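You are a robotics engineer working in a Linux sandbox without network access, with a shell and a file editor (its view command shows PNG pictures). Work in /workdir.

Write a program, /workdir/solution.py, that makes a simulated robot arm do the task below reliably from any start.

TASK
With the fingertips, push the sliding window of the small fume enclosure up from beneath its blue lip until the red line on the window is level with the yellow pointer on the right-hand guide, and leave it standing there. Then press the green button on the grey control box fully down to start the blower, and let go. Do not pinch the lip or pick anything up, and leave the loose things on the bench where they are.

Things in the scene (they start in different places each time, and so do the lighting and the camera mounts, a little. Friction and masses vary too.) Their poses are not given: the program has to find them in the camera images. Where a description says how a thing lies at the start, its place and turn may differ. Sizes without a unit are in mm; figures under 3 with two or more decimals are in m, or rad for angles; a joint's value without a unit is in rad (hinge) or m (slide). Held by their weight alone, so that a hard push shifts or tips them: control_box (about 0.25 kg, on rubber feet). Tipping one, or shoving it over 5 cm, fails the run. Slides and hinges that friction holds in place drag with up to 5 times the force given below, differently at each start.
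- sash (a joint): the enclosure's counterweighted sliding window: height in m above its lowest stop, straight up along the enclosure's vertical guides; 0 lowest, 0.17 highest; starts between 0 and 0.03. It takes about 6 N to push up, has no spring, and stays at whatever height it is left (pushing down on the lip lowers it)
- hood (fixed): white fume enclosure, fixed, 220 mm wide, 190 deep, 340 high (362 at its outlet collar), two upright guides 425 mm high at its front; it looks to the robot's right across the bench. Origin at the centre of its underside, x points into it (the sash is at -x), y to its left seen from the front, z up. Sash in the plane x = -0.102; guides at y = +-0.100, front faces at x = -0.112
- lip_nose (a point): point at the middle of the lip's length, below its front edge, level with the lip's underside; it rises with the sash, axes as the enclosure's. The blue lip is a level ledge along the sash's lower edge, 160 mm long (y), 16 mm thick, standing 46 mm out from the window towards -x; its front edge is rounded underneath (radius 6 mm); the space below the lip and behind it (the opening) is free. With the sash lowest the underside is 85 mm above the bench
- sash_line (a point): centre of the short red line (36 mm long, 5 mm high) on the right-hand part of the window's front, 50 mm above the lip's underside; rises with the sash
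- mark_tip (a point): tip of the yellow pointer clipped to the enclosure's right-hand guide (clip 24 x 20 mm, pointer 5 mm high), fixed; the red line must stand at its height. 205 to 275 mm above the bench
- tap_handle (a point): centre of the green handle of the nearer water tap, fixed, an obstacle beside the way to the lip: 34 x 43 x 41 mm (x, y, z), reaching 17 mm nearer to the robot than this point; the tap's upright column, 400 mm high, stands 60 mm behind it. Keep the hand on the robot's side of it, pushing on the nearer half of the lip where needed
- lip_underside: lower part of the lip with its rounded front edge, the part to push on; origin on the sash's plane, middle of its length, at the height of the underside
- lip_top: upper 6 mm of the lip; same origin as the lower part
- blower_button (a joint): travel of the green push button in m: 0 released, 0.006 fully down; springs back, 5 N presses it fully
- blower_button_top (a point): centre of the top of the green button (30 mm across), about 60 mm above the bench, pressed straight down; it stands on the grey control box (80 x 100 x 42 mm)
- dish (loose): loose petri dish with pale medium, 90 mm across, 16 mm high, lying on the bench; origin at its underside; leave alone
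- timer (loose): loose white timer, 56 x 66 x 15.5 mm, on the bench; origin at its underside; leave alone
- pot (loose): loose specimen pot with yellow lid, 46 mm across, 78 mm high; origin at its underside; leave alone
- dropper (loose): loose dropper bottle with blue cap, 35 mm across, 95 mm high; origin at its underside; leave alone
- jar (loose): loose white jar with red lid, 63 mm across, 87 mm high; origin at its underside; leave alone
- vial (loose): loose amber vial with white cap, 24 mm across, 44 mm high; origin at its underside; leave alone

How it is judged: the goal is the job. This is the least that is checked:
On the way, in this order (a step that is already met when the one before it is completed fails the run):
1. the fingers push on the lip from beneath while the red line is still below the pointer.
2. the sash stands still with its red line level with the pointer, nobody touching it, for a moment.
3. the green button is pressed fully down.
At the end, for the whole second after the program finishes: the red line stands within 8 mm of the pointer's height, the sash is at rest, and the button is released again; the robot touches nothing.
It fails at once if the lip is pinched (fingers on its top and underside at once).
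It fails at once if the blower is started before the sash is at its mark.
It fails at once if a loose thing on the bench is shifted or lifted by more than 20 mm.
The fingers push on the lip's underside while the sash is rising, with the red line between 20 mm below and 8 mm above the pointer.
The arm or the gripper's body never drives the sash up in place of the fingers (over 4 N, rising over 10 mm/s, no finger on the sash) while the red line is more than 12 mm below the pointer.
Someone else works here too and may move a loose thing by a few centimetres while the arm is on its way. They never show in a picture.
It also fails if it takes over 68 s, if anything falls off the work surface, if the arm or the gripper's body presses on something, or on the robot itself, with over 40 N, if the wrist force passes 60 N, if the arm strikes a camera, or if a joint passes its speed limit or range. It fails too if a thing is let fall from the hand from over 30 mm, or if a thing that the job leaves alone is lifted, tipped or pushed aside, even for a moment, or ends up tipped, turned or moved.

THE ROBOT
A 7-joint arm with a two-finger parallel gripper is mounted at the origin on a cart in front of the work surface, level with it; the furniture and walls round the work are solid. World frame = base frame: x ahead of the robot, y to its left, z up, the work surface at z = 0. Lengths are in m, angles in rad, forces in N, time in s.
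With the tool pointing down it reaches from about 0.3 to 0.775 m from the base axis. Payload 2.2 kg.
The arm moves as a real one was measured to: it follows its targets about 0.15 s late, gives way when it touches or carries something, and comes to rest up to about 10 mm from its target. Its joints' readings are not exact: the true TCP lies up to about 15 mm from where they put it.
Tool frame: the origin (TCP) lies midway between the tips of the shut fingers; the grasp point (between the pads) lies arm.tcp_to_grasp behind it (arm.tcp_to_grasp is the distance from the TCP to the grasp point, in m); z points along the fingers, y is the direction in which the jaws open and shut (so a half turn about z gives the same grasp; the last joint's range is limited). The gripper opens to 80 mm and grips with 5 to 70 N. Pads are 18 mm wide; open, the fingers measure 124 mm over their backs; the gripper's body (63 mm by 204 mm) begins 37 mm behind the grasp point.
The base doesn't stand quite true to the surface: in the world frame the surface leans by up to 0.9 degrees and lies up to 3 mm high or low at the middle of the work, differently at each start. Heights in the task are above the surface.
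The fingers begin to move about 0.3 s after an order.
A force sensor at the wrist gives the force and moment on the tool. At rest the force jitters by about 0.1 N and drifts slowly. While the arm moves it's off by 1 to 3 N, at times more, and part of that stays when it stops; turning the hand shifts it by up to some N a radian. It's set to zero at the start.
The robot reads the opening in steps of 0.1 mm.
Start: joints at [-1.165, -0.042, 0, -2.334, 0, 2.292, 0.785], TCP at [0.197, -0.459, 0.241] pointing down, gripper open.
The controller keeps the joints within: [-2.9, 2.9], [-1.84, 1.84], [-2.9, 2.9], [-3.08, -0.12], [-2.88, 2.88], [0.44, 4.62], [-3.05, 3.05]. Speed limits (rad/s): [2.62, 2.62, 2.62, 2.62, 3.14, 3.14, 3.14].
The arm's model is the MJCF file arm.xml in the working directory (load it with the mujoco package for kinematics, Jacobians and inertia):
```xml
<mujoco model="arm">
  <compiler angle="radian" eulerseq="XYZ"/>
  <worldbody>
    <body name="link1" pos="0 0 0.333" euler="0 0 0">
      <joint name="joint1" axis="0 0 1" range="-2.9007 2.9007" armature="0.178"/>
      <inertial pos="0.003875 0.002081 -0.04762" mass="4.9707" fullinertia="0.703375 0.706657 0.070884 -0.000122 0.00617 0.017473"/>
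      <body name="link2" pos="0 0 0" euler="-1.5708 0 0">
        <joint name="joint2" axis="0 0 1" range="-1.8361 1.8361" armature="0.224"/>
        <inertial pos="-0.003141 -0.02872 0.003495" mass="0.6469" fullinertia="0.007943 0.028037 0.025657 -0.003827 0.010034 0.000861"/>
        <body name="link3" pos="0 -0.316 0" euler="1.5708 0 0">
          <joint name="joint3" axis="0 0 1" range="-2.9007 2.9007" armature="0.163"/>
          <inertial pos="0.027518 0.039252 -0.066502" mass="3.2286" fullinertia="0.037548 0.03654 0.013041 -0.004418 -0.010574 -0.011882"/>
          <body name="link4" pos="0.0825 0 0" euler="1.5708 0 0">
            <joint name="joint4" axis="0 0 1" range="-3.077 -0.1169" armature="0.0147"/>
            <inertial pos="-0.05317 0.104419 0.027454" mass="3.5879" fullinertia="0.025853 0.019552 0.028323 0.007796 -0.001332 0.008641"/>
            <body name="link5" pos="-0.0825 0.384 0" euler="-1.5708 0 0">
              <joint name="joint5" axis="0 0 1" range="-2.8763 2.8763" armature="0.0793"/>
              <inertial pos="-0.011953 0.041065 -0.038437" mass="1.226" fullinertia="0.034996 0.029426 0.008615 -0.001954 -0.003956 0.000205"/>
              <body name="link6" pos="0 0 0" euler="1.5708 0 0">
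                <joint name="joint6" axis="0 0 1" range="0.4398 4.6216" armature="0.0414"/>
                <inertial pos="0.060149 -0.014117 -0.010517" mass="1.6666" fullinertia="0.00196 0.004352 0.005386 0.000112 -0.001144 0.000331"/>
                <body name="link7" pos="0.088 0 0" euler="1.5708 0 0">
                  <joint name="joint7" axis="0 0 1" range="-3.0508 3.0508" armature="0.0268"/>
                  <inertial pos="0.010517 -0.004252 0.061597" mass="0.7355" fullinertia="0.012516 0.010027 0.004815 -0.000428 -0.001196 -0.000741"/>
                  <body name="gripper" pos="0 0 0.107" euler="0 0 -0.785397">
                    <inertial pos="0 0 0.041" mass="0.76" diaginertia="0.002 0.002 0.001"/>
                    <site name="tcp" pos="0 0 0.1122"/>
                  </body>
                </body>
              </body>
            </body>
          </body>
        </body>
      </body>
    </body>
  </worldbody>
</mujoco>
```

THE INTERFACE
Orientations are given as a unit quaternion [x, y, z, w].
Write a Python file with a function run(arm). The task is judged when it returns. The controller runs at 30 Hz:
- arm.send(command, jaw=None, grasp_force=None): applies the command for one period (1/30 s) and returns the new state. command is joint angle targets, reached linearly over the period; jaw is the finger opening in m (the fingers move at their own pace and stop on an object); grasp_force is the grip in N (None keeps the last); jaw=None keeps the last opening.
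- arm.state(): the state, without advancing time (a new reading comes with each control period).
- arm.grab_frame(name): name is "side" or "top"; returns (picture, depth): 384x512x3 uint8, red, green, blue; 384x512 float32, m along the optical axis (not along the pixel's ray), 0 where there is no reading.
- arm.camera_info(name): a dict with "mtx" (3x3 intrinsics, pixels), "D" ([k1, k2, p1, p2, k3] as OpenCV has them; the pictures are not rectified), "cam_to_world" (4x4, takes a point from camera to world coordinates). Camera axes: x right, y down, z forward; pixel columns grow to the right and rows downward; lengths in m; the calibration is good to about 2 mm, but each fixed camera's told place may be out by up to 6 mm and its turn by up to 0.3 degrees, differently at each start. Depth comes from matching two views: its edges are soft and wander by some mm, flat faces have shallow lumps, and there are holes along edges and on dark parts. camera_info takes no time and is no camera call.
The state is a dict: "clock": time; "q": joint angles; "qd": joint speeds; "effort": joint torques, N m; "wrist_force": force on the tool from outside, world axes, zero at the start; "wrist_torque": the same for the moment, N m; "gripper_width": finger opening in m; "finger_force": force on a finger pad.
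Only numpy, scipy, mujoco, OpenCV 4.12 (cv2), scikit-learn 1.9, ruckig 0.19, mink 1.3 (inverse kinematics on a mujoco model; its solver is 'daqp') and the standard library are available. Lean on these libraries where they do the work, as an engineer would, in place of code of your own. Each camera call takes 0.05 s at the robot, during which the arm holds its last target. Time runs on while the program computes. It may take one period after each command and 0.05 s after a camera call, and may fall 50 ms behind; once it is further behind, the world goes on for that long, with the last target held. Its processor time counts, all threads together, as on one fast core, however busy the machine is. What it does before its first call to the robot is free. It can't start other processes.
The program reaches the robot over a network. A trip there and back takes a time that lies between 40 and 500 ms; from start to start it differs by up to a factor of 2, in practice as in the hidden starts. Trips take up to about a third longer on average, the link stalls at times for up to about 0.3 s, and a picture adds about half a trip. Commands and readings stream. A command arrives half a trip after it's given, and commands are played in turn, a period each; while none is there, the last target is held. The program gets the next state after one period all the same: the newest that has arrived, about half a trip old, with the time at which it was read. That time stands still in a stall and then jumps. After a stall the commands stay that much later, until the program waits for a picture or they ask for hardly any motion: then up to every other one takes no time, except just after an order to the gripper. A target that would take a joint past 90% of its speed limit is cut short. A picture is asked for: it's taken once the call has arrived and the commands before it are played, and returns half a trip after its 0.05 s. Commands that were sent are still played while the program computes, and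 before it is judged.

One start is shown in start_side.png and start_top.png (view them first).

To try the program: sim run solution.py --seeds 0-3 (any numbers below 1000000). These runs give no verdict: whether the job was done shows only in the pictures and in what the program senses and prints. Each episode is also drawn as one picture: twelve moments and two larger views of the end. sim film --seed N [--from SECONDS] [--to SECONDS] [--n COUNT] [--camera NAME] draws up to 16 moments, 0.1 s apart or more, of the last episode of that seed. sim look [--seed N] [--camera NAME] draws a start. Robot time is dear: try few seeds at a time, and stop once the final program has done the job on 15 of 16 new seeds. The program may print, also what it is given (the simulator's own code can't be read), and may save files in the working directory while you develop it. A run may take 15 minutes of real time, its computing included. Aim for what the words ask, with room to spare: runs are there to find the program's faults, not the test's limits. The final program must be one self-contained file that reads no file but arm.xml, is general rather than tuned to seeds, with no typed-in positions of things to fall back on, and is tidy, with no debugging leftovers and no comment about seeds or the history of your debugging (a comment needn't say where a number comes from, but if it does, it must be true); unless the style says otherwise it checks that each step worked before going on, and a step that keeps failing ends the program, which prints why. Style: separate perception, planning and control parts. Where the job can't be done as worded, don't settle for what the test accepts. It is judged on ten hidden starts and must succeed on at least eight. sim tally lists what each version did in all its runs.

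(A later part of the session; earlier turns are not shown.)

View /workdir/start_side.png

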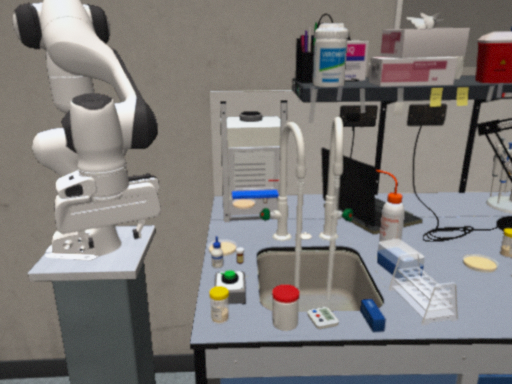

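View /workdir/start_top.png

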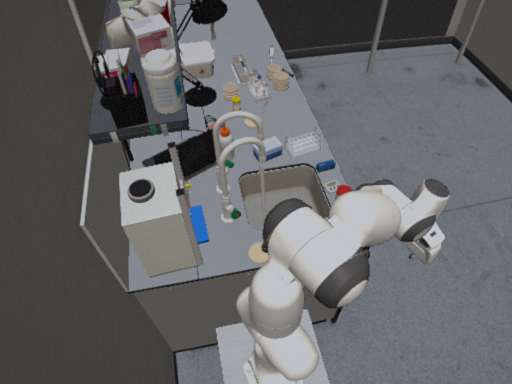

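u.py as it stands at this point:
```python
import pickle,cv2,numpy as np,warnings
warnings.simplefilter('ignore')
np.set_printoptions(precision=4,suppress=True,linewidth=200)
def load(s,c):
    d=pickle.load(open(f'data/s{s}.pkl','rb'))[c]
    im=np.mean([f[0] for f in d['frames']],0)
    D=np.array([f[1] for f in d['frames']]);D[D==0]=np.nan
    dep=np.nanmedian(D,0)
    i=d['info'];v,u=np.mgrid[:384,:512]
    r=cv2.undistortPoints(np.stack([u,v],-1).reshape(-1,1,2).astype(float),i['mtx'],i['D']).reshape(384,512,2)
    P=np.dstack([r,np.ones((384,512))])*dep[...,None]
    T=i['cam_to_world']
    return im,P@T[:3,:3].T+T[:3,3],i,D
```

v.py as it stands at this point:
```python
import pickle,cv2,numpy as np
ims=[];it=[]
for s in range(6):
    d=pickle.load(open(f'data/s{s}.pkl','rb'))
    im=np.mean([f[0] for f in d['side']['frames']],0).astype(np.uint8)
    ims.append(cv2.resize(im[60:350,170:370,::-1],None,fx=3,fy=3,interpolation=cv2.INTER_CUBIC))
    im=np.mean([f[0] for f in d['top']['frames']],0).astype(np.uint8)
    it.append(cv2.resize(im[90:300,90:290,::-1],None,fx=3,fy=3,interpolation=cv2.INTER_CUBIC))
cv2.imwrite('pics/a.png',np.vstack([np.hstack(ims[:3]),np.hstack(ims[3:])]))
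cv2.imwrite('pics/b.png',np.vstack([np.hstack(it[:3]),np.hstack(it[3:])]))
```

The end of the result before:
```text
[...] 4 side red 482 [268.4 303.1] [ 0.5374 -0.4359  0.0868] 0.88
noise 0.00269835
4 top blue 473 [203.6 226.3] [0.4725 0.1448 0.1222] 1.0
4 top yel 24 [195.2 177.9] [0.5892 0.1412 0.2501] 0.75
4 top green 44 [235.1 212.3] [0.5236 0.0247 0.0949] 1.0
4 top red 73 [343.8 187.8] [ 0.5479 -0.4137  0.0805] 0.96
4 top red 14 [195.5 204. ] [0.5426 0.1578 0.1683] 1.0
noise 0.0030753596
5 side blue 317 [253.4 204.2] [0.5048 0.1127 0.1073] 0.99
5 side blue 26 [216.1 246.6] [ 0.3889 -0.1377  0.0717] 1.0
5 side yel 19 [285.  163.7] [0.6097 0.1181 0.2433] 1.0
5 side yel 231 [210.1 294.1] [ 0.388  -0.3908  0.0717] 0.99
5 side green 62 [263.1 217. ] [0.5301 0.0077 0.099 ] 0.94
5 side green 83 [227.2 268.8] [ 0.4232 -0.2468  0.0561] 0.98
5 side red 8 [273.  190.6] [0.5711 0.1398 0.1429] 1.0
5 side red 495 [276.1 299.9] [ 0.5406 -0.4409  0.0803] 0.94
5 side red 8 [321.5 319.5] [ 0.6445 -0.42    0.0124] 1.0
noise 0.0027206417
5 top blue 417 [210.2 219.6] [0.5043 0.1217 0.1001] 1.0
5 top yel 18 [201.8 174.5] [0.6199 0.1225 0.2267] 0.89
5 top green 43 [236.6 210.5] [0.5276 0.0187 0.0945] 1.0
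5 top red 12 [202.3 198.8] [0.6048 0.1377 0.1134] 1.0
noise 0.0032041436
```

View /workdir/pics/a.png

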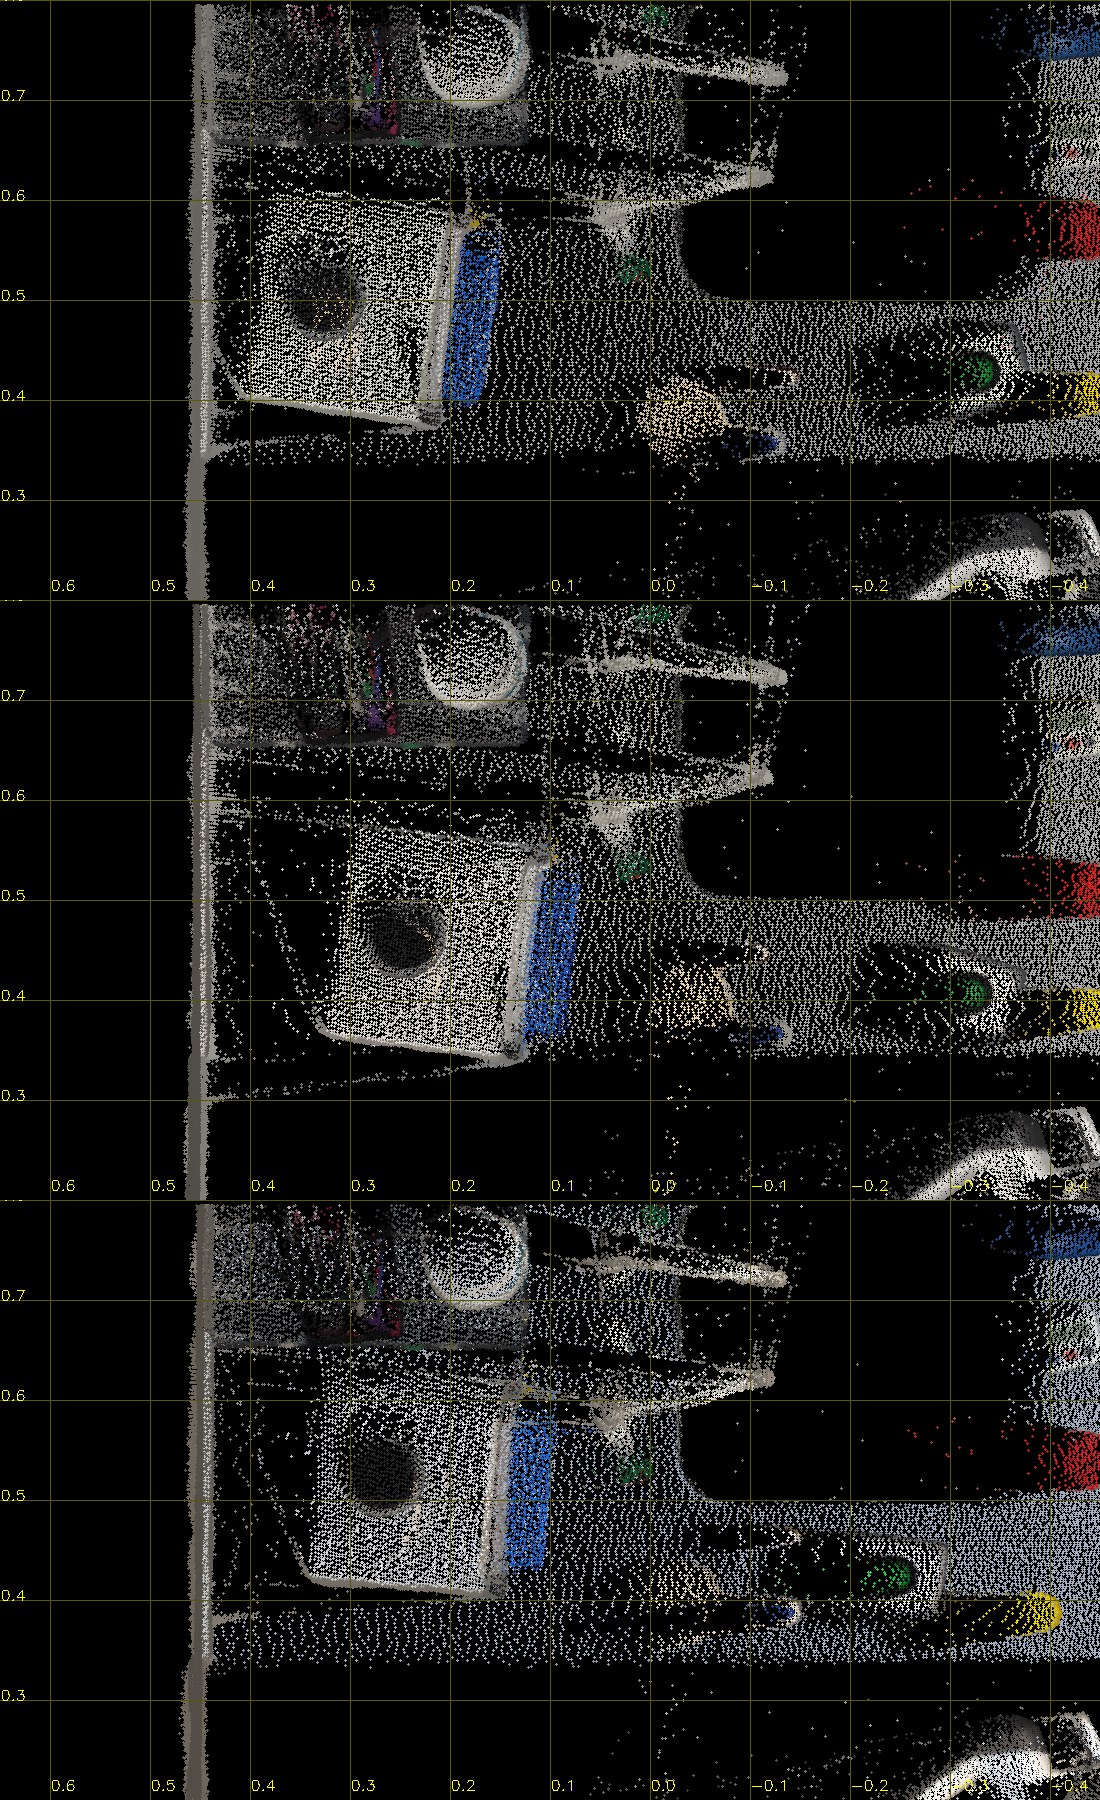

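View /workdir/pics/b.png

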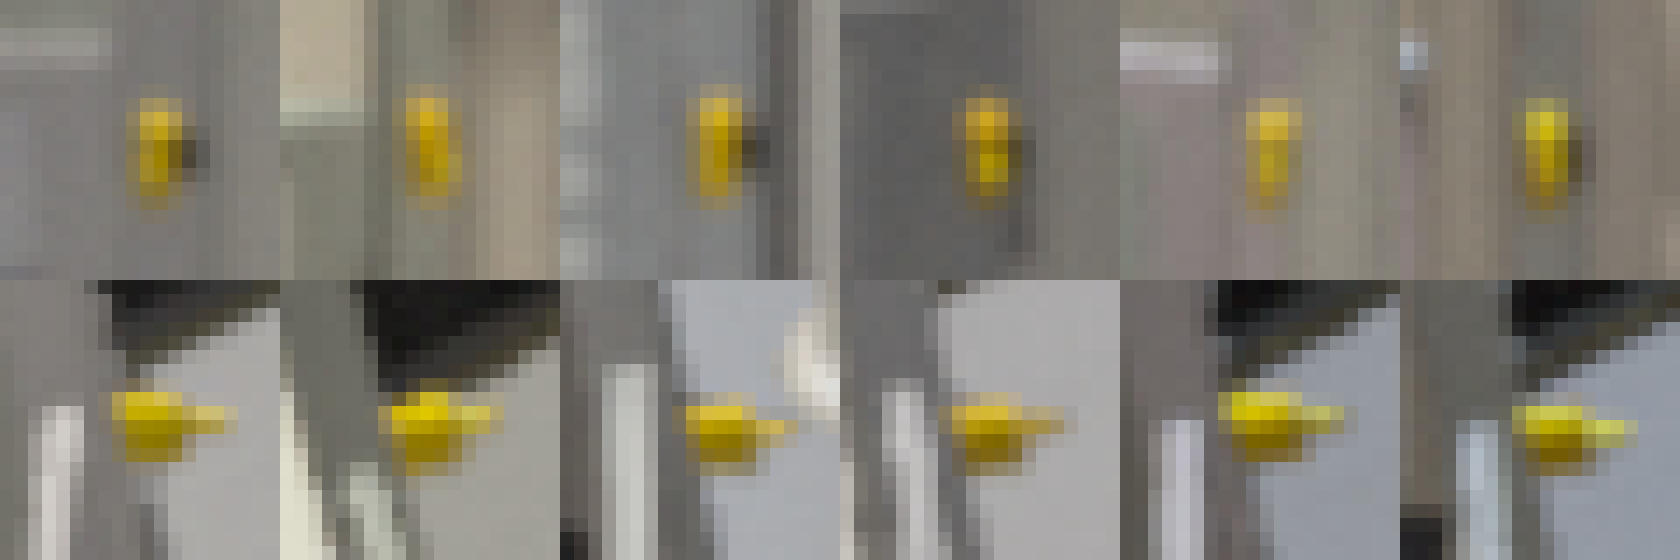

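```bash
cd /workdir; cat > v3.py <<'E'
from u import *
from scipy.optimize import least_squares
def plane(p,ax):
    o=[k for k in range(3) if k!=ax];c=p.mean(0)
    A=np.c_[p[:,o]-c[o],np.ones(len(p))]
    r=least_squares(lambda w:A@w-p[:,ax],[0,0,np.median(p[:,ax])],loss='cauchy',f_scale=.003)
    return np.degrees(r.x[:2]).round(2),r.x[2].round(4),c[o],np.median(abs(r.fun)).round(4),len(p)
for s in range(6):
  for c in ('side','top'):
    im,P,i,D=load(s,c);p=P.reshape(-1,3)
    x,y,z=p.T
    print(s,c,'bench',plane(p[(abs(z)<.02)&(x>.36)&(x<.9)&(y>-.45)&(y<.3)],2))
    print('     top',plane(p[(abs(z-.34)<.02)&(x>.33)&(x<.62)&(y>.12)&(y<.42)],2))
    if c=='top': print('     wall',plane(p[(z>.05)&(z<.3)&(x>.3)&(x<.45)&(y>.2)&(y<.42)],0))
    else: print('     front',plane(p[(z>.17)&(z<.23)&(x>.42)&(x<.54)&(y>.08)&(y<.25)],1))
    print('     back',plane(p[(z>.05)&(z<.4)&(x>.33)&(x<.7)&(y>.42)&(y<.5)],1))
import mujoco
from scipy.spatial.transform import Rotation as Ro
m=mujoco.MjModel.from_xml_path('arm.xml');d=mujoco.MjData(m)
def fk(q):
    d.qpos[:]=q;mujoco.mj_kinematics(m,d);return d.site_xpos[0].copy(),d.site_xmat[0].reshape(3,3).copy()
print(fk([-1.165, -0.042, 0, -2.334, 0, 2.292, 0.785]))
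for p in ([.35,.07,.06],[.39,.1,.07],[.39,.1,.22],[.46,.12,.07],[.42,.18,.22]):
 for a in (25,45):
  a=np.radians(a);t=np.radians(15)
  z=np.array([np.sin(a)*np.cos(t),np.cos(a)*np.cos(t),-np.sin(t)]);y=-np.array([np.cos(a),-np.sin(a),0])
  for sg in(1,-1):
   R=np.c_[np.cross(sg*y,z),sg*y,z];best=None
   for q5 in(-2,2):
    for q7 in (-2,0,2):
     q0=np.array([-.3,0,0,-2.6,q5,1.8,q7])
     def f(q):
        P,Q=fk(q);return np.r_[P-p,.3*Ro.from_matrix(Q@R.T).as_rotvec(),1e-3*q[2]]
     r=least_squares(f,q0,bounds=m.jnt_range.T)
     if r.cost<1e-8 and r.x[5]<3: best=r.x
   if best is not None: fk(best);print(p,round(np.degrees(a)),sg,best.round(2),d.xpos[4],d.xpos[6])
im,P,i,D=load(0,'side');cv2.imwrite('pics/a.png',cv2.resize(im[80:290,0:200,::-1].astype(np.uint8),None,fx=4,fy=4,interpolation=2))
E
python v3.py
```

View /workdir/pics/a.png

```text
0 side bench (array([-0.43,  0.75]), np.float64(0.0016), array([ 0.6247, -0.1523]), np.float64(0.002), 12257)
     top (array([-0.18,  3.61]), np.float64(0.3442), array([0.4854, 0.2554]), np.float64(0.0047), 1082)
     front (array([-9.97,  0.43]), np.float64(0.2057), array([0.4809, 0.2004]), np.float64(0.0015), 585)
     back (array([-0.77, -0.91]), np.float64(0.4419), array([0.5197, 0.2924]), np.float64(0.0028), 2003)
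0 top bench (array([-0.14,  0.39]), np.float64(0.0057), array([ 0.6235, -0.0208]), np.float64(0.0018), 6851)
     top (array([0.19, 0.52]), np.float64(0.3475), array([0.4758, 0.2992]), np.float64(0.0014), 2928)
     wall (array([9.2 , 0.03]), np.float64(0.3876), array([0.3029, 0.1846]), np.float64(0.0008), 2712)
     back (array([-0.66, -0.23]), np.float64(0.4423), array([0.4613, 0.271 ]), np.float64(0.0011), 2719)
1 side bench (array([-0.85,  0.04]), np.float64(-0.0036), array([ 0.6201, -0.1529]), np.float64(0.0021), 12885)
     top (array([-1.37,  1.3 ]), np.float64(0.3371), array([0.486 , 0.2346]), np.float64(0.0044), 1137)
     front (array([ 4.23, -0.36]), np.float64(0.1693), array([0.4796, 0.2005]), np.float64(0.0015), 604)
     back (array([-1.28, -1.06]), np.float64(0.4462), array([0.5229, 0.31  ]), np.float64(0.0031), 2318)
1 top bench (array([-0.7 , -0.02]), np.float64(-0.0083), array([ 0.6372, -0.0393]), np.float64(0.0023), 6319)
     top (array([-0.44,  0.19]), np.float64(0.335), array([0.4561, 0.2719]), np.float64(0.0014), 3237)
     wall (array([-4.87,  0.77]), np.float64(0.3617), array([0.2808, 0.1865]), np.float64(0.0012), 2186)
     back (array([-0.41, -0.16]), np.float64(0.4537), array([0.4869, 0.2435]), np.float64(0.0012), 3655)
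2 side bench (array([0.24, 0.82]), np.float64(0.0031), array([ 0.6328, -0.1664]), np.float64(0.002), 11807)
     top (array([0.97, 1.81]), np.float64(0.3445), array([0.4393, 0.1843]), np.float64(0.0051), 1129)
     front (array([-8.96, -0.35]), np.float64(0.118), array([0.4802, 0.2004]), np.float64(0.0015), 632)
     back (array([-0.27, -0.37]), np.float64(0.4409), array([0.5561, 0.3129]), np.float64(0.0025), 2177)
2 top bench (array([0.3 , 0.66]), np.float64(0.005), array([ 0.6591, -0.0965]), np.float64(0.0021), 4136)
     top (array([0.68, 0.8 ]), np.float64(0.347), array([0.4386, 0.2194]), np.float64(0.0012), 2901)
     wall (array([ 7.28, -0.13]), np.float64(0.3575), array([0.2649, 0.185 ]), np.float64(0.0008), 1540)
     back (array([-0.27, -0.6 ]), np.float64(0.4448), array([0.4873, 0.2458]), np.float64(0.0012), 3367)
3 side bench (array([0.8 , 0.16]), np.float64(-0.0048), array([ 0.6189, -0.1474]), np.float64(0.0024), 12625)
     top (array([1.48, 2.45]), np.float64(0.3321), array([0.4736, 0.2309]), np.float64(0.0034), 1067)
     front (array([ 1.01, -2.2 ]), np.float64(0.1563), array([0.4803, 0.1999]), np.float64(0.0016), 595)
     back (array([-0.4 , -0.19]), np.float64(0.4452), array([0.5327, 0.3118]), np.float64(0.0025), 2334)
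3 top bench (array([0.85, 0.02]), np.float64(-0.0028), array([ 0.6355, -0.0478]), np.float64(0.0025), 5460)
     top (array([1.13, 0.13]), np.float64(0.3354), array([0.451 , 0.2496]), np.float64(0.0012), 3020)
     wall (array([-0.02, -0.66]), np.float64(0.3628), array([0.2736, 0.185 ]), np.float64(0.0009), 1860)
     back (array([-0.2 , -0.12]), np.float64(0.4449), array([0.4861, 0.2431]), np.float64(0.0013), 3509)
4 side bench (array([-0.74,  0.15]), np.float64(0.0017), array([ 0.6245, -0.1488]), np.float64(0.0024), 12473)
     top (array([0.99, 1.28]), np.float64(0.3423), array([0.4873, 0.225 ]), np.float64(0.0044), 1178)
     front (array([-6.95,  1.03]), np.float64(0.1664), array([0.4796, 0.2001]), np.float64(0.0014), 606)
     back (array([-0.59, -0.2 ]), np.float64(0.444), array([0.5148, 0.3009]), np.float64(0.0029), 2256)
4 top bench (array([-0.48, -0.3 ]), np.float64(-0.0055), array([ 0.6156, -0.0459]), np.float64(0.0021), 6392)
     top (array([-0.4 , -0.33]), np.float64(0.3352), array([0.4825, 0.2664]), np.float64(0.0013), 3055)
     wall (array([8.26, 0.52]), np.float64(0.3907), array([0.2866, 0.1851]), np.float64(0.0009), 2244)
     back (array([-0.4 ,  0.14]), np.float64(0.449), array([0.4832, 0.2496]), np.float64(0.0011), 3582)
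5 side bench (array([-0.04,  1.02]), np.float64(0.0014), array([ 0.629 , -0.1776]), np.float64(0.0021), 12127)
     top (array([0.49, 3.34]), np.float64(0.3468), array([0.4986, 0.2073]), np.float64(0.0036), 1061)
     front (array([-2.15, -0.73]), np.float64(0.15), array([0.4796, 0.2008]), np.float64(0.0013), 609)
     back (array([ 0.09, -0.86]), np.float64(0.4439), array([0.4632, 0.2907]), np.float64(0.0026), 2215)
5 top bench (array([0.06, 0.67]), np.float64(-0.0033), array([ 0.6165, -0.0332]), np.float64(0.0023), 5565)
     top (array([0.42, 0.44]), np.float64(0.3407), array([0.4985, 0.2381]), np.float64(0.0013), 2585)
     wall (array([4.46, 0.43]), np.float64(0.4154), array([0.272 , 0.1845]), np.float64(0.001), 1776)
     back (array([-0.28, -0.79]), np.float64(0.4419), array([0.4846, 0.2431]), np.float64(0.0012), 3261)
(array([ 0.1974, -0.4594,  0.2414]), array([[ 0.3951, -0.9186,  0.    ],
       [-0.9186, -0.3951,  0.    ],
       [ 0.    , -0.    , -1.    ]]))
[0.35, 0.07, 0.06] 25 1 [-0.36  0.43 -0.   -2.71  1.65  1.83  0.78] [ 0.1936 -0.0726  0.5859] [ 0.2703 -0.1013  0.2017]
[0.35, 0.07, 0.06] 25 -1 [-0.36  0.43  0.   -2.71  1.65  1.83 -2.36] [ 0.1936 -0.0726  0.5859] [ 0.2703 -0.1013  0.2017]
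[0.35, 0.07, 0.06] 45 1 [-0.31  0.4   0.   -2.86  2.08  1.78  0.68] [ 0.1892 -0.0598  0.5924] [ 0.2231 -0.0705  0.2012]
[0.35, 0.07, 0.06] 45 -1 [-0.31  0.4  -0.   -2.86  2.08  1.78 -2.47] [ 0.1892 -0.0598  0.5924] [ 0.2231 -0.0705  0.2012]
[0.39, 0.1, 0.07] 25 1 [-0.22  0.42  0.   -2.66  1.77  1.85  0.86] [ 0.198  -0.0447  0.5888] [ 0.3045 -0.0687  0.2115]
[0.39, 0.1, 0.07] 25 -1 [-0.22  0.42  0.   -2.66  1.77  1.85 -2.29] [ 0.198  -0.0447  0.5888] [ 0.3045 -0.0687  0.2115]
[0.39, 0.1, 0.07] 45 1 [-0.14  0.37  0.   -2.81  2.23  1.81  0.76] [ 0.1888 -0.0258  0.5982] [ 0.2581 -0.0353  0.2117]
[0.39, 0.1, 0.07] 45 -1 [-0.14  0.37  0.   -2.81  2.23  1.81 -2.38] [ 0.1888 -0.0258  0.5982] [ 0.2581 -0.0353  0.2117]
[0.39, 0.1, 0.22] 25 1 [-0.2  -0.16  0.   -2.83  1.66  1.91  1.27] [ 0.031  -0.0064  0.6581] [ 0.2721 -0.0564  0.3521]
[0.39, 0.1, 0.22] 25 -1 [-0.2  -0.16 -0.   -2.83  1.66  1.91 -1.87] [ 0.031  -0.0064  0.6581] [ 0.2721 -0.0564  0.3521]
[0.39, 0.1, 0.22] 45 1 [-0.04 -0.31  0.   -2.98  2.15  2.13  1.19] [-0.0176  0.0008  0.6591] [ 0.2305 -0.0103  0.3548]
[0.39, 0.1, 0.22] 45 -1 [-0.04 -0.31  0.   -2.98  2.15  2.13 -1.95] [-0.0176  0.0008  0.6591] [ 0.2305 -0.0103  0.3548]
[0.46, 0.12, 0.07] 25 1 [-0.12  0.49  0.   -2.48  1.83  1.88  0.96] [ 0.2187 -0.0269  0.5741] [ 0.366  -0.0451  0.2104]
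[0.46, 0.12, 0.07] 25 -1 [-0.12  0.49  0.   -2.48  1.83  1.88 -2.18] [ 0.2187 -0.0269  0.5741] [ 0.366  -0.0451  0.2104]
[0.46, 0.12, 0.07] 45 1 [-0.03  0.43  0.   -2.63  2.31  1.89  0.85] [ 0.2057 -0.006   0.5866] [ 0.3221 -0.0094  0.2115]
[0.46, 0.12, 0.07] 45 -1 [-0.03  0.43  0.   -2.63  2.31  1.89 -2.29] [ 0.2057 -0.006   0.5866] [ 0.3221 -0.0094  0.2115]
[0.42, 0.18, 0.22] 25 1 [ 0.08 -0.09  0.   -2.75  1.91  2.04  1.25] [0.0535 0.0041 0.6552] [0.3032 0.0233 0.3526]
[0.42, 0.18, 0.22] 25 -1 [ 0.08 -0.09  0.   -2.75  1.91  2.04 -1.89] [0.0535 0.0041 0.6552] [0.3032 0.0233 0.3526]
[0.42, 0.18, 0.22] 45 1 [ 0.24 -0.19  0.   -2.84  2.45  2.23  1.1 ] [0.0216 0.0052 0.6588] [0.2665 0.0647 0.3576]
[0.42, 0.18, 0.22] 45 -1 [ 0.24 -0.19  0.   -2.84  2.45  2.23 -2.04] [0.0216 0.0052 0.6588] [0.2665 0.0647 0.3576]
```

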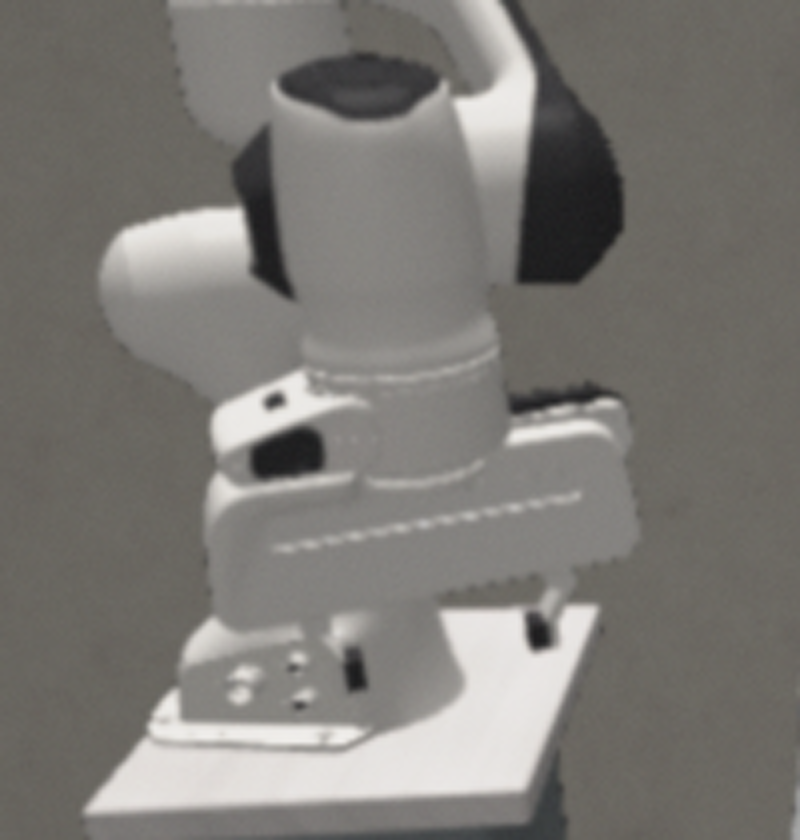

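```bash
cd /workdir; cat > p0.py <<'E'
import time
from dataclasses import dataclass, replace
from itertools import product

import cv2
import mink
import mujoco
import numpy as np
from ruckig import InputParameter, Ruckig, Trajectory
from scipy.optimize import least_squares
from scipy.spatial import ConvexHull
from scipy.spatial.transform import Rotation, Slerp

UP = np.array([0.0, 0.0, 1.0])
LIP_DEPTH, LIP_HALF, LIP_THICK, LIP_ROUND = 0.046, 0.080, 0.016, 0.006

class StepFailed(Exception):
    pass

class View:
    def __init__(self, info, frames):
        self.mtx, self.dist = np.asarray(info["mtx"]), np.asarray(info["D"])
        pose = np.asarray(info["cam_to_world"])
        self.rot, self.origin = pose[:3, :3], pose[:3, 3]
        self.rgb = np.mean([f[0] for f in frames], axis=0, dtype=np.float32)
        self.hsv = cv2.cvtColor(self.rgb / 255, cv2.COLOR_RGB2HSV)
        depths = np.array([f[1] for f in frames])
        count = (depths > 0).sum(axis=0)
        self.depth = np.where(count > 0, depths.sum(axis=0) / np.maximum(count, 1), np.nan)

    def rays(self, pixels):
        flat = cv2.undistortPoints(np.asarray(pixels, float).reshape(-1, 1, 2), self.mtx, self.dist)[:, 0]
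        return np.c_[flat, np.ones(len(flat))] @ self.rot.T

    def project(self, points):
        local = (np.atleast_2d(points) - self.origin) @ self.rot
        return cv2.projectPoints(local, np.zeros(3), np.zeros(3), self.mtx, self.dist)[0][:, 0]

    def points(self, pixels):
        depth = self.depth[pixels[:, 1], pixels[:, 0]]
        return (self.origin + self.rays(pixels) * depth[:, None])[np.isfinite(depth)]

    def on_plane(self, pixel, point, normal):
        ray = self.rays(pixel)[0]
        return self.origin + ray * ((point - self.origin) @ normal) / (ray @ normal)

    def blobs(self, hue, spread, saturation, min_area):
        h, s, v = cv2.split(self.hsv)
        mask = (np.abs(h - hue) < spread) & (s > saturation) & (v > 0.15)
        count, labels, stats, _ = cv2.connectedComponentsWithStats(mask.astype(np.uint8))
        found = []
        for label in range(1, count):
            x, y, w, h, area = stats[label]
            if area >= min_area:
                found.append(np.argwhere(labels[y:y + h, x:x + w] == label)[:, ::-1] + (x, y))
        return sorted(found, key=len, reverse=True)

    def patch(self, pixels, margin):
        size = self.depth.shape[::-1]
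        low = np.clip(np.floor(pixels.min(axis=0) - margin), 0, np.subtract(size, 1)).astype(int)
        high = np.clip(np.ceil(pixels.max(axis=0) + margin) + 1, low + 1, size).astype(int)
        return self.rgb[low[1]:high[1], low[0]:high[0]], low

@dataclass(frozen=True)
class Lip:
    nose: np.ndarray
    yaw: float
    @property
    def axes(self):
        c, s = np.cos(self.yaw), np.sin(self.yaw)
        return np.array([[c, -s, 0], [s, c, 0], [0, 0, 1]])
    def to_world(self, p):
        return self.nose + np.asarray(p) @ self.axes.T
    def to_local(self, p):
        return (np.asarray(p) - self.nose) @ self.axes

PROFILE = [(0, LIP_THICK), (LIP_DEPTH, LIP_THICK), (LIP_DEPTH, 0)] + [
    (LIP_ROUND * (1 - np.sin(a)), LIP_ROUND * (1 - np.cos(a))) for a in np.linspace(0, np.pi / 2, 4)]
CORNERS = np.array([(x, y, z) for x, z in PROFILE for y in (-LIP_HALF, LIP_HALF)])

def blue_outline(view, pixels):
    zoom = 4
    rgb, corner = view.patch(pixels, 5)
    blue = rgb @ np.float32([-0.5, -0.5, 1])
    mask = np.zeros(blue.shape, np.uint8)
    mask[tuple((pixels - corner).T[::-1])] = 1
    window = np.ones((5, 5), np.uint8)
    level = (cv2.dilate(blue, window) + cv2.erode(blue, window)) / 2
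    typical = np.median(blue[mask > 0])
    excess = np.where(cv2.dilate(mask, window), blue - np.clip(level, 0.35 * typical, 0.7 * typical), -typical)
    fine = cv2.resize(excess, None, fx=zoom, fy=zoom, interpolation=cv2.INTER_LINEAR) > 0
    contours, _ = cv2.findContours(fine.astype(np.uint8), cv2.RETR_EXTERNAL, cv2.CHAIN_APPROX_NONE)
    return (np.vstack(contours)[::3, 0] + 0.5) / zoom - 0.5 + corner

def outline_error(view, lip, outline):
    edges = ConvexHull(view.project(lip.to_world(CORNERS))).equations
    return (outline @ edges[:, :2].T + edges[:, 2]).max(axis=1)

def box_distance(points, low, high):
    out = np.maximum(low - points, points - high)
    return np.linalg.norm(np.maximum(out, 0), axis=-1) + np.minimum(out.max(axis=-1), 0)

def fit_lip(view, pixels, guess, turn):
    outline = blue_outline(view, pixels)
    inner = pixels[np.linalg.norm(pixels[:, None] - outline, axis=2).min(axis=1) > 2.5]
    cloud = view.points(inner)
    def lip_of(p):
        return Lip(guess.nose + p[:3], guess.yaw + (p[3] if turn else 0))
    def residual(p):
        lip = lip_of(p)
        gap = box_distance(lip.to_local(cloud), CORNERS.min(axis=0), CORNERS.max(axis=0))
        return np.r_[outline_error(view, lip, outline), gap / 0.008]
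    p = np.zeros(4 if turn else 3)
    for scale in (2.0, 0.4):
        fit = least_squares(residual, p, loss="cauchy", f_scale=scale, x_scale=0.01, max_nfev=20, ftol=1e-4)
        p = fit.x
    print('   fit',np.percentile(fit.fun[:len(outline)],[10,25,50,75,90]).round(2),np.median(fit.fun[len(outline):])*8)
    return lip_of(p)

def centroid(view, pixels, tint, margin):
    rgb, corner = view.patch(pixels, margin)
    strength = rgb @ np.float32(tint)
    strength -= np.median(strength)
    peak = strength.max()
    m = cv2.moments(np.clip(strength - 0.25 * peak, 0, 0.45*peak))
    return corner + np.array([m["m10"], m["m01"]]) / m["m00"], peak
E
cat > t1.py <<'E'
from p0 import *
import pickle
np.set_printoptions(precision=4,suppress=True,linewidth=200)
for s in range(6):
    d=pickle.load(open(f'data/s{s}.pkl','rb'));L={};Y={};V={}
    for c in('top','side'):
        t=time.time()
        v=V[c]=View(d[c]['info'],d[c]['frames'])
        for b in v.blobs(218,22,.6,100):
            p=v.points(b);m=np.median(p,0)
            if .07<m[2]<.16 and m[0]<.8:break
        g=Lip(m-[0,.023,.016],np.pi/2) if c=='top' else L['top']
        l=L[c]=fit_lip(v,b,g,c=='top')
        for b in v.blobs(50,15,.5,3):
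            px=b.mean(0);q=l.to_local(v.on_plane(px,l.to_world([.026,-.1,0]),l.axes[:,0 if c=='side' else 1]))
            if np.hypot(q[0]-.026,q[1]+.1)<.02 and .08<q[2]<.22:
                px,pk=centroid(v,b,[.5,.5,-1],3);Y[c]=px
                q=l.to_local(v.on_plane(px,l.to_world([.026,-.1,0]),l.axes[:,0 if c=='side' else 1]))
                print(s,c,l.nose,np.degrees(l.yaw).round(1),'yellow',q,pk,round(time.time()-t,3))
        if c=='side':
            px,pk=centroid(v,v.project(l.to_world([[.046,-.05,.05],[.046,-.085,.05]])),[1,-.5,-.5],3)
            print('      red',l.to_local(v.on_plane(px,l.to_world([.044,0,0]),l.axes[:,0])),pk)
            pp=v.project(l.to_world([[.044,y,z] for y in np.linspace(-.04,.06,20) for z in np.linspace(.05,.12,15)])).round().astype(int)
            print('      window',np.median(l.to_local(v.points(pp))[:,0]))
    A=0;B=0
    for c in V:
        o=L[c].to_local(V[c].origin);r=V[c].rays(Y[c])[0]@L[c].axes;r/=np.linalg.norm(r);M=np.eye(3)-np.outer(r,r);A=A+M;B=B+M@o
    print('   TRI',np.linalg.solve(A,B))
E
python t1.py
```

```text
   fit [-0.88 -0.6  -0.44 -0.26 -0.12] 0.06376215019304743
0 top [0.4794 0.1569 0.1087] 82.1 yellow [ 0.0292 -0.1     0.1442] 178.75 0.119
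   fit [-0.7  -0.58 -0.41 -0.3  -0.22] -0.0681556595291063
0 side [0.4728 0.1609 0.1065] 82.1 yellow [ 0.026  -0.1001  0.1486] 142.875 0.054
      red [ 0.044  -0.0679  0.0492] 61.125
      window 0.04572696736465146
   TRI [ 0.0291 -0.0991  0.1469]
   fit [-2.61 -2.28 -0.41 -0.06  0.02] -0.015147139632312734
1 top [0.4888 0.1213 0.0958] 94.1 yellow [ 0.0406 -0.1     0.1618] 200.75 0.041
   fit [-0.76 -0.57 -0.4  -0.28 -0.16] 0.7963449486764298
1 side [0.4899 0.1208 0.0992] 94.1 yellow [ 0.026  -0.1013  0.1635] 146.8125 0.034
      red [ 0.044  -0.0682  0.0495] 74.75
      window 0.04930070542764604
   TRI [ 0.0407 -0.1031  0.1591]
   fit [-1.02 -0.44 -0.32 -0.21 -0.15] -0.037826417255373834
2 top [0.4484 0.0774 0.0977] 82.7 yellow [ 0.0302 -0.1     0.123 ] 167.0625 0.047
   fit [-1.11 -0.81 -0.33 -0.19 -0.11] 0.3063882582421962
2 side [0.4377 0.0786 0.0984] 82.7 yellow [ 0.026  -0.1025  0.1284] 159.375 0.032
      red [ 0.044  -0.0707  0.0504] 64.5
      window 0.04575238440257255
   TRI [ 0.0306 -0.1006  0.1255]
   fit [-1.08 -0.59 -0.34 -0.21 -0.09] 0.006208745823327311
3 top [0.4763 0.1061 0.1026] 90.2 yellow [ 0.0315 -0.1     0.1304] 156.1875 0.053
   fit [-0.94 -0.73 -0.56 -0.41 -0.21] 0.026391727874180794
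3 side [0.4742 0.1099 0.0985] 90.2 yellow [ 0.026  -0.0979  0.137 ] 148.625 0.039
      red [ 0.044  -0.0679  0.0505] 54.75
      window 0.047193081847118144
   TRI [ 0.0315 -0.0976  0.1347]
   fit [-1.37 -0.46 -0.34 -0.22 -0.12] 0.07621571262864113
4 top [0.4833 0.1208 0.1065] 82.2 yellow [ 0.0337 -0.1     0.1485] 199.75 0.073
   fit [-0.8  -0.67 -0.48 -0.34 -0.22] 0.12572537113965387
4 side [0.4785 0.1194 0.1129] 82.2 yellow [ 0.026  -0.102   0.1537] 121.8125 0.04
      red [ 0.044  -0.0697  0.0502] 64.75
      window 0.04660998426021906
   TRI [ 0.0339 -0.1004  0.1503]
   fit [-1.26 -0.35 -0.21 -0.12 -0.05] 0.03402741581118307
5 top [0.5176 0.0981 0.0843] 85.5 yellow [ 0.0298 -0.1     0.1448] 178.625 0.08
   fit [-0.93 -0.69 -0.42 -0.36 -0.15] 0.01762551997766537
5 side [0.5091 0.1029 0.092 ] 85.5 yellow [ 0.026  -0.0993  0.1513] 161.625 0.047
      red [ 0.044  -0.0589  0.0492] 51.8125
      window 0.04569292889277826
   TRI [ 0.0297 -0.0982  0.1491]
```

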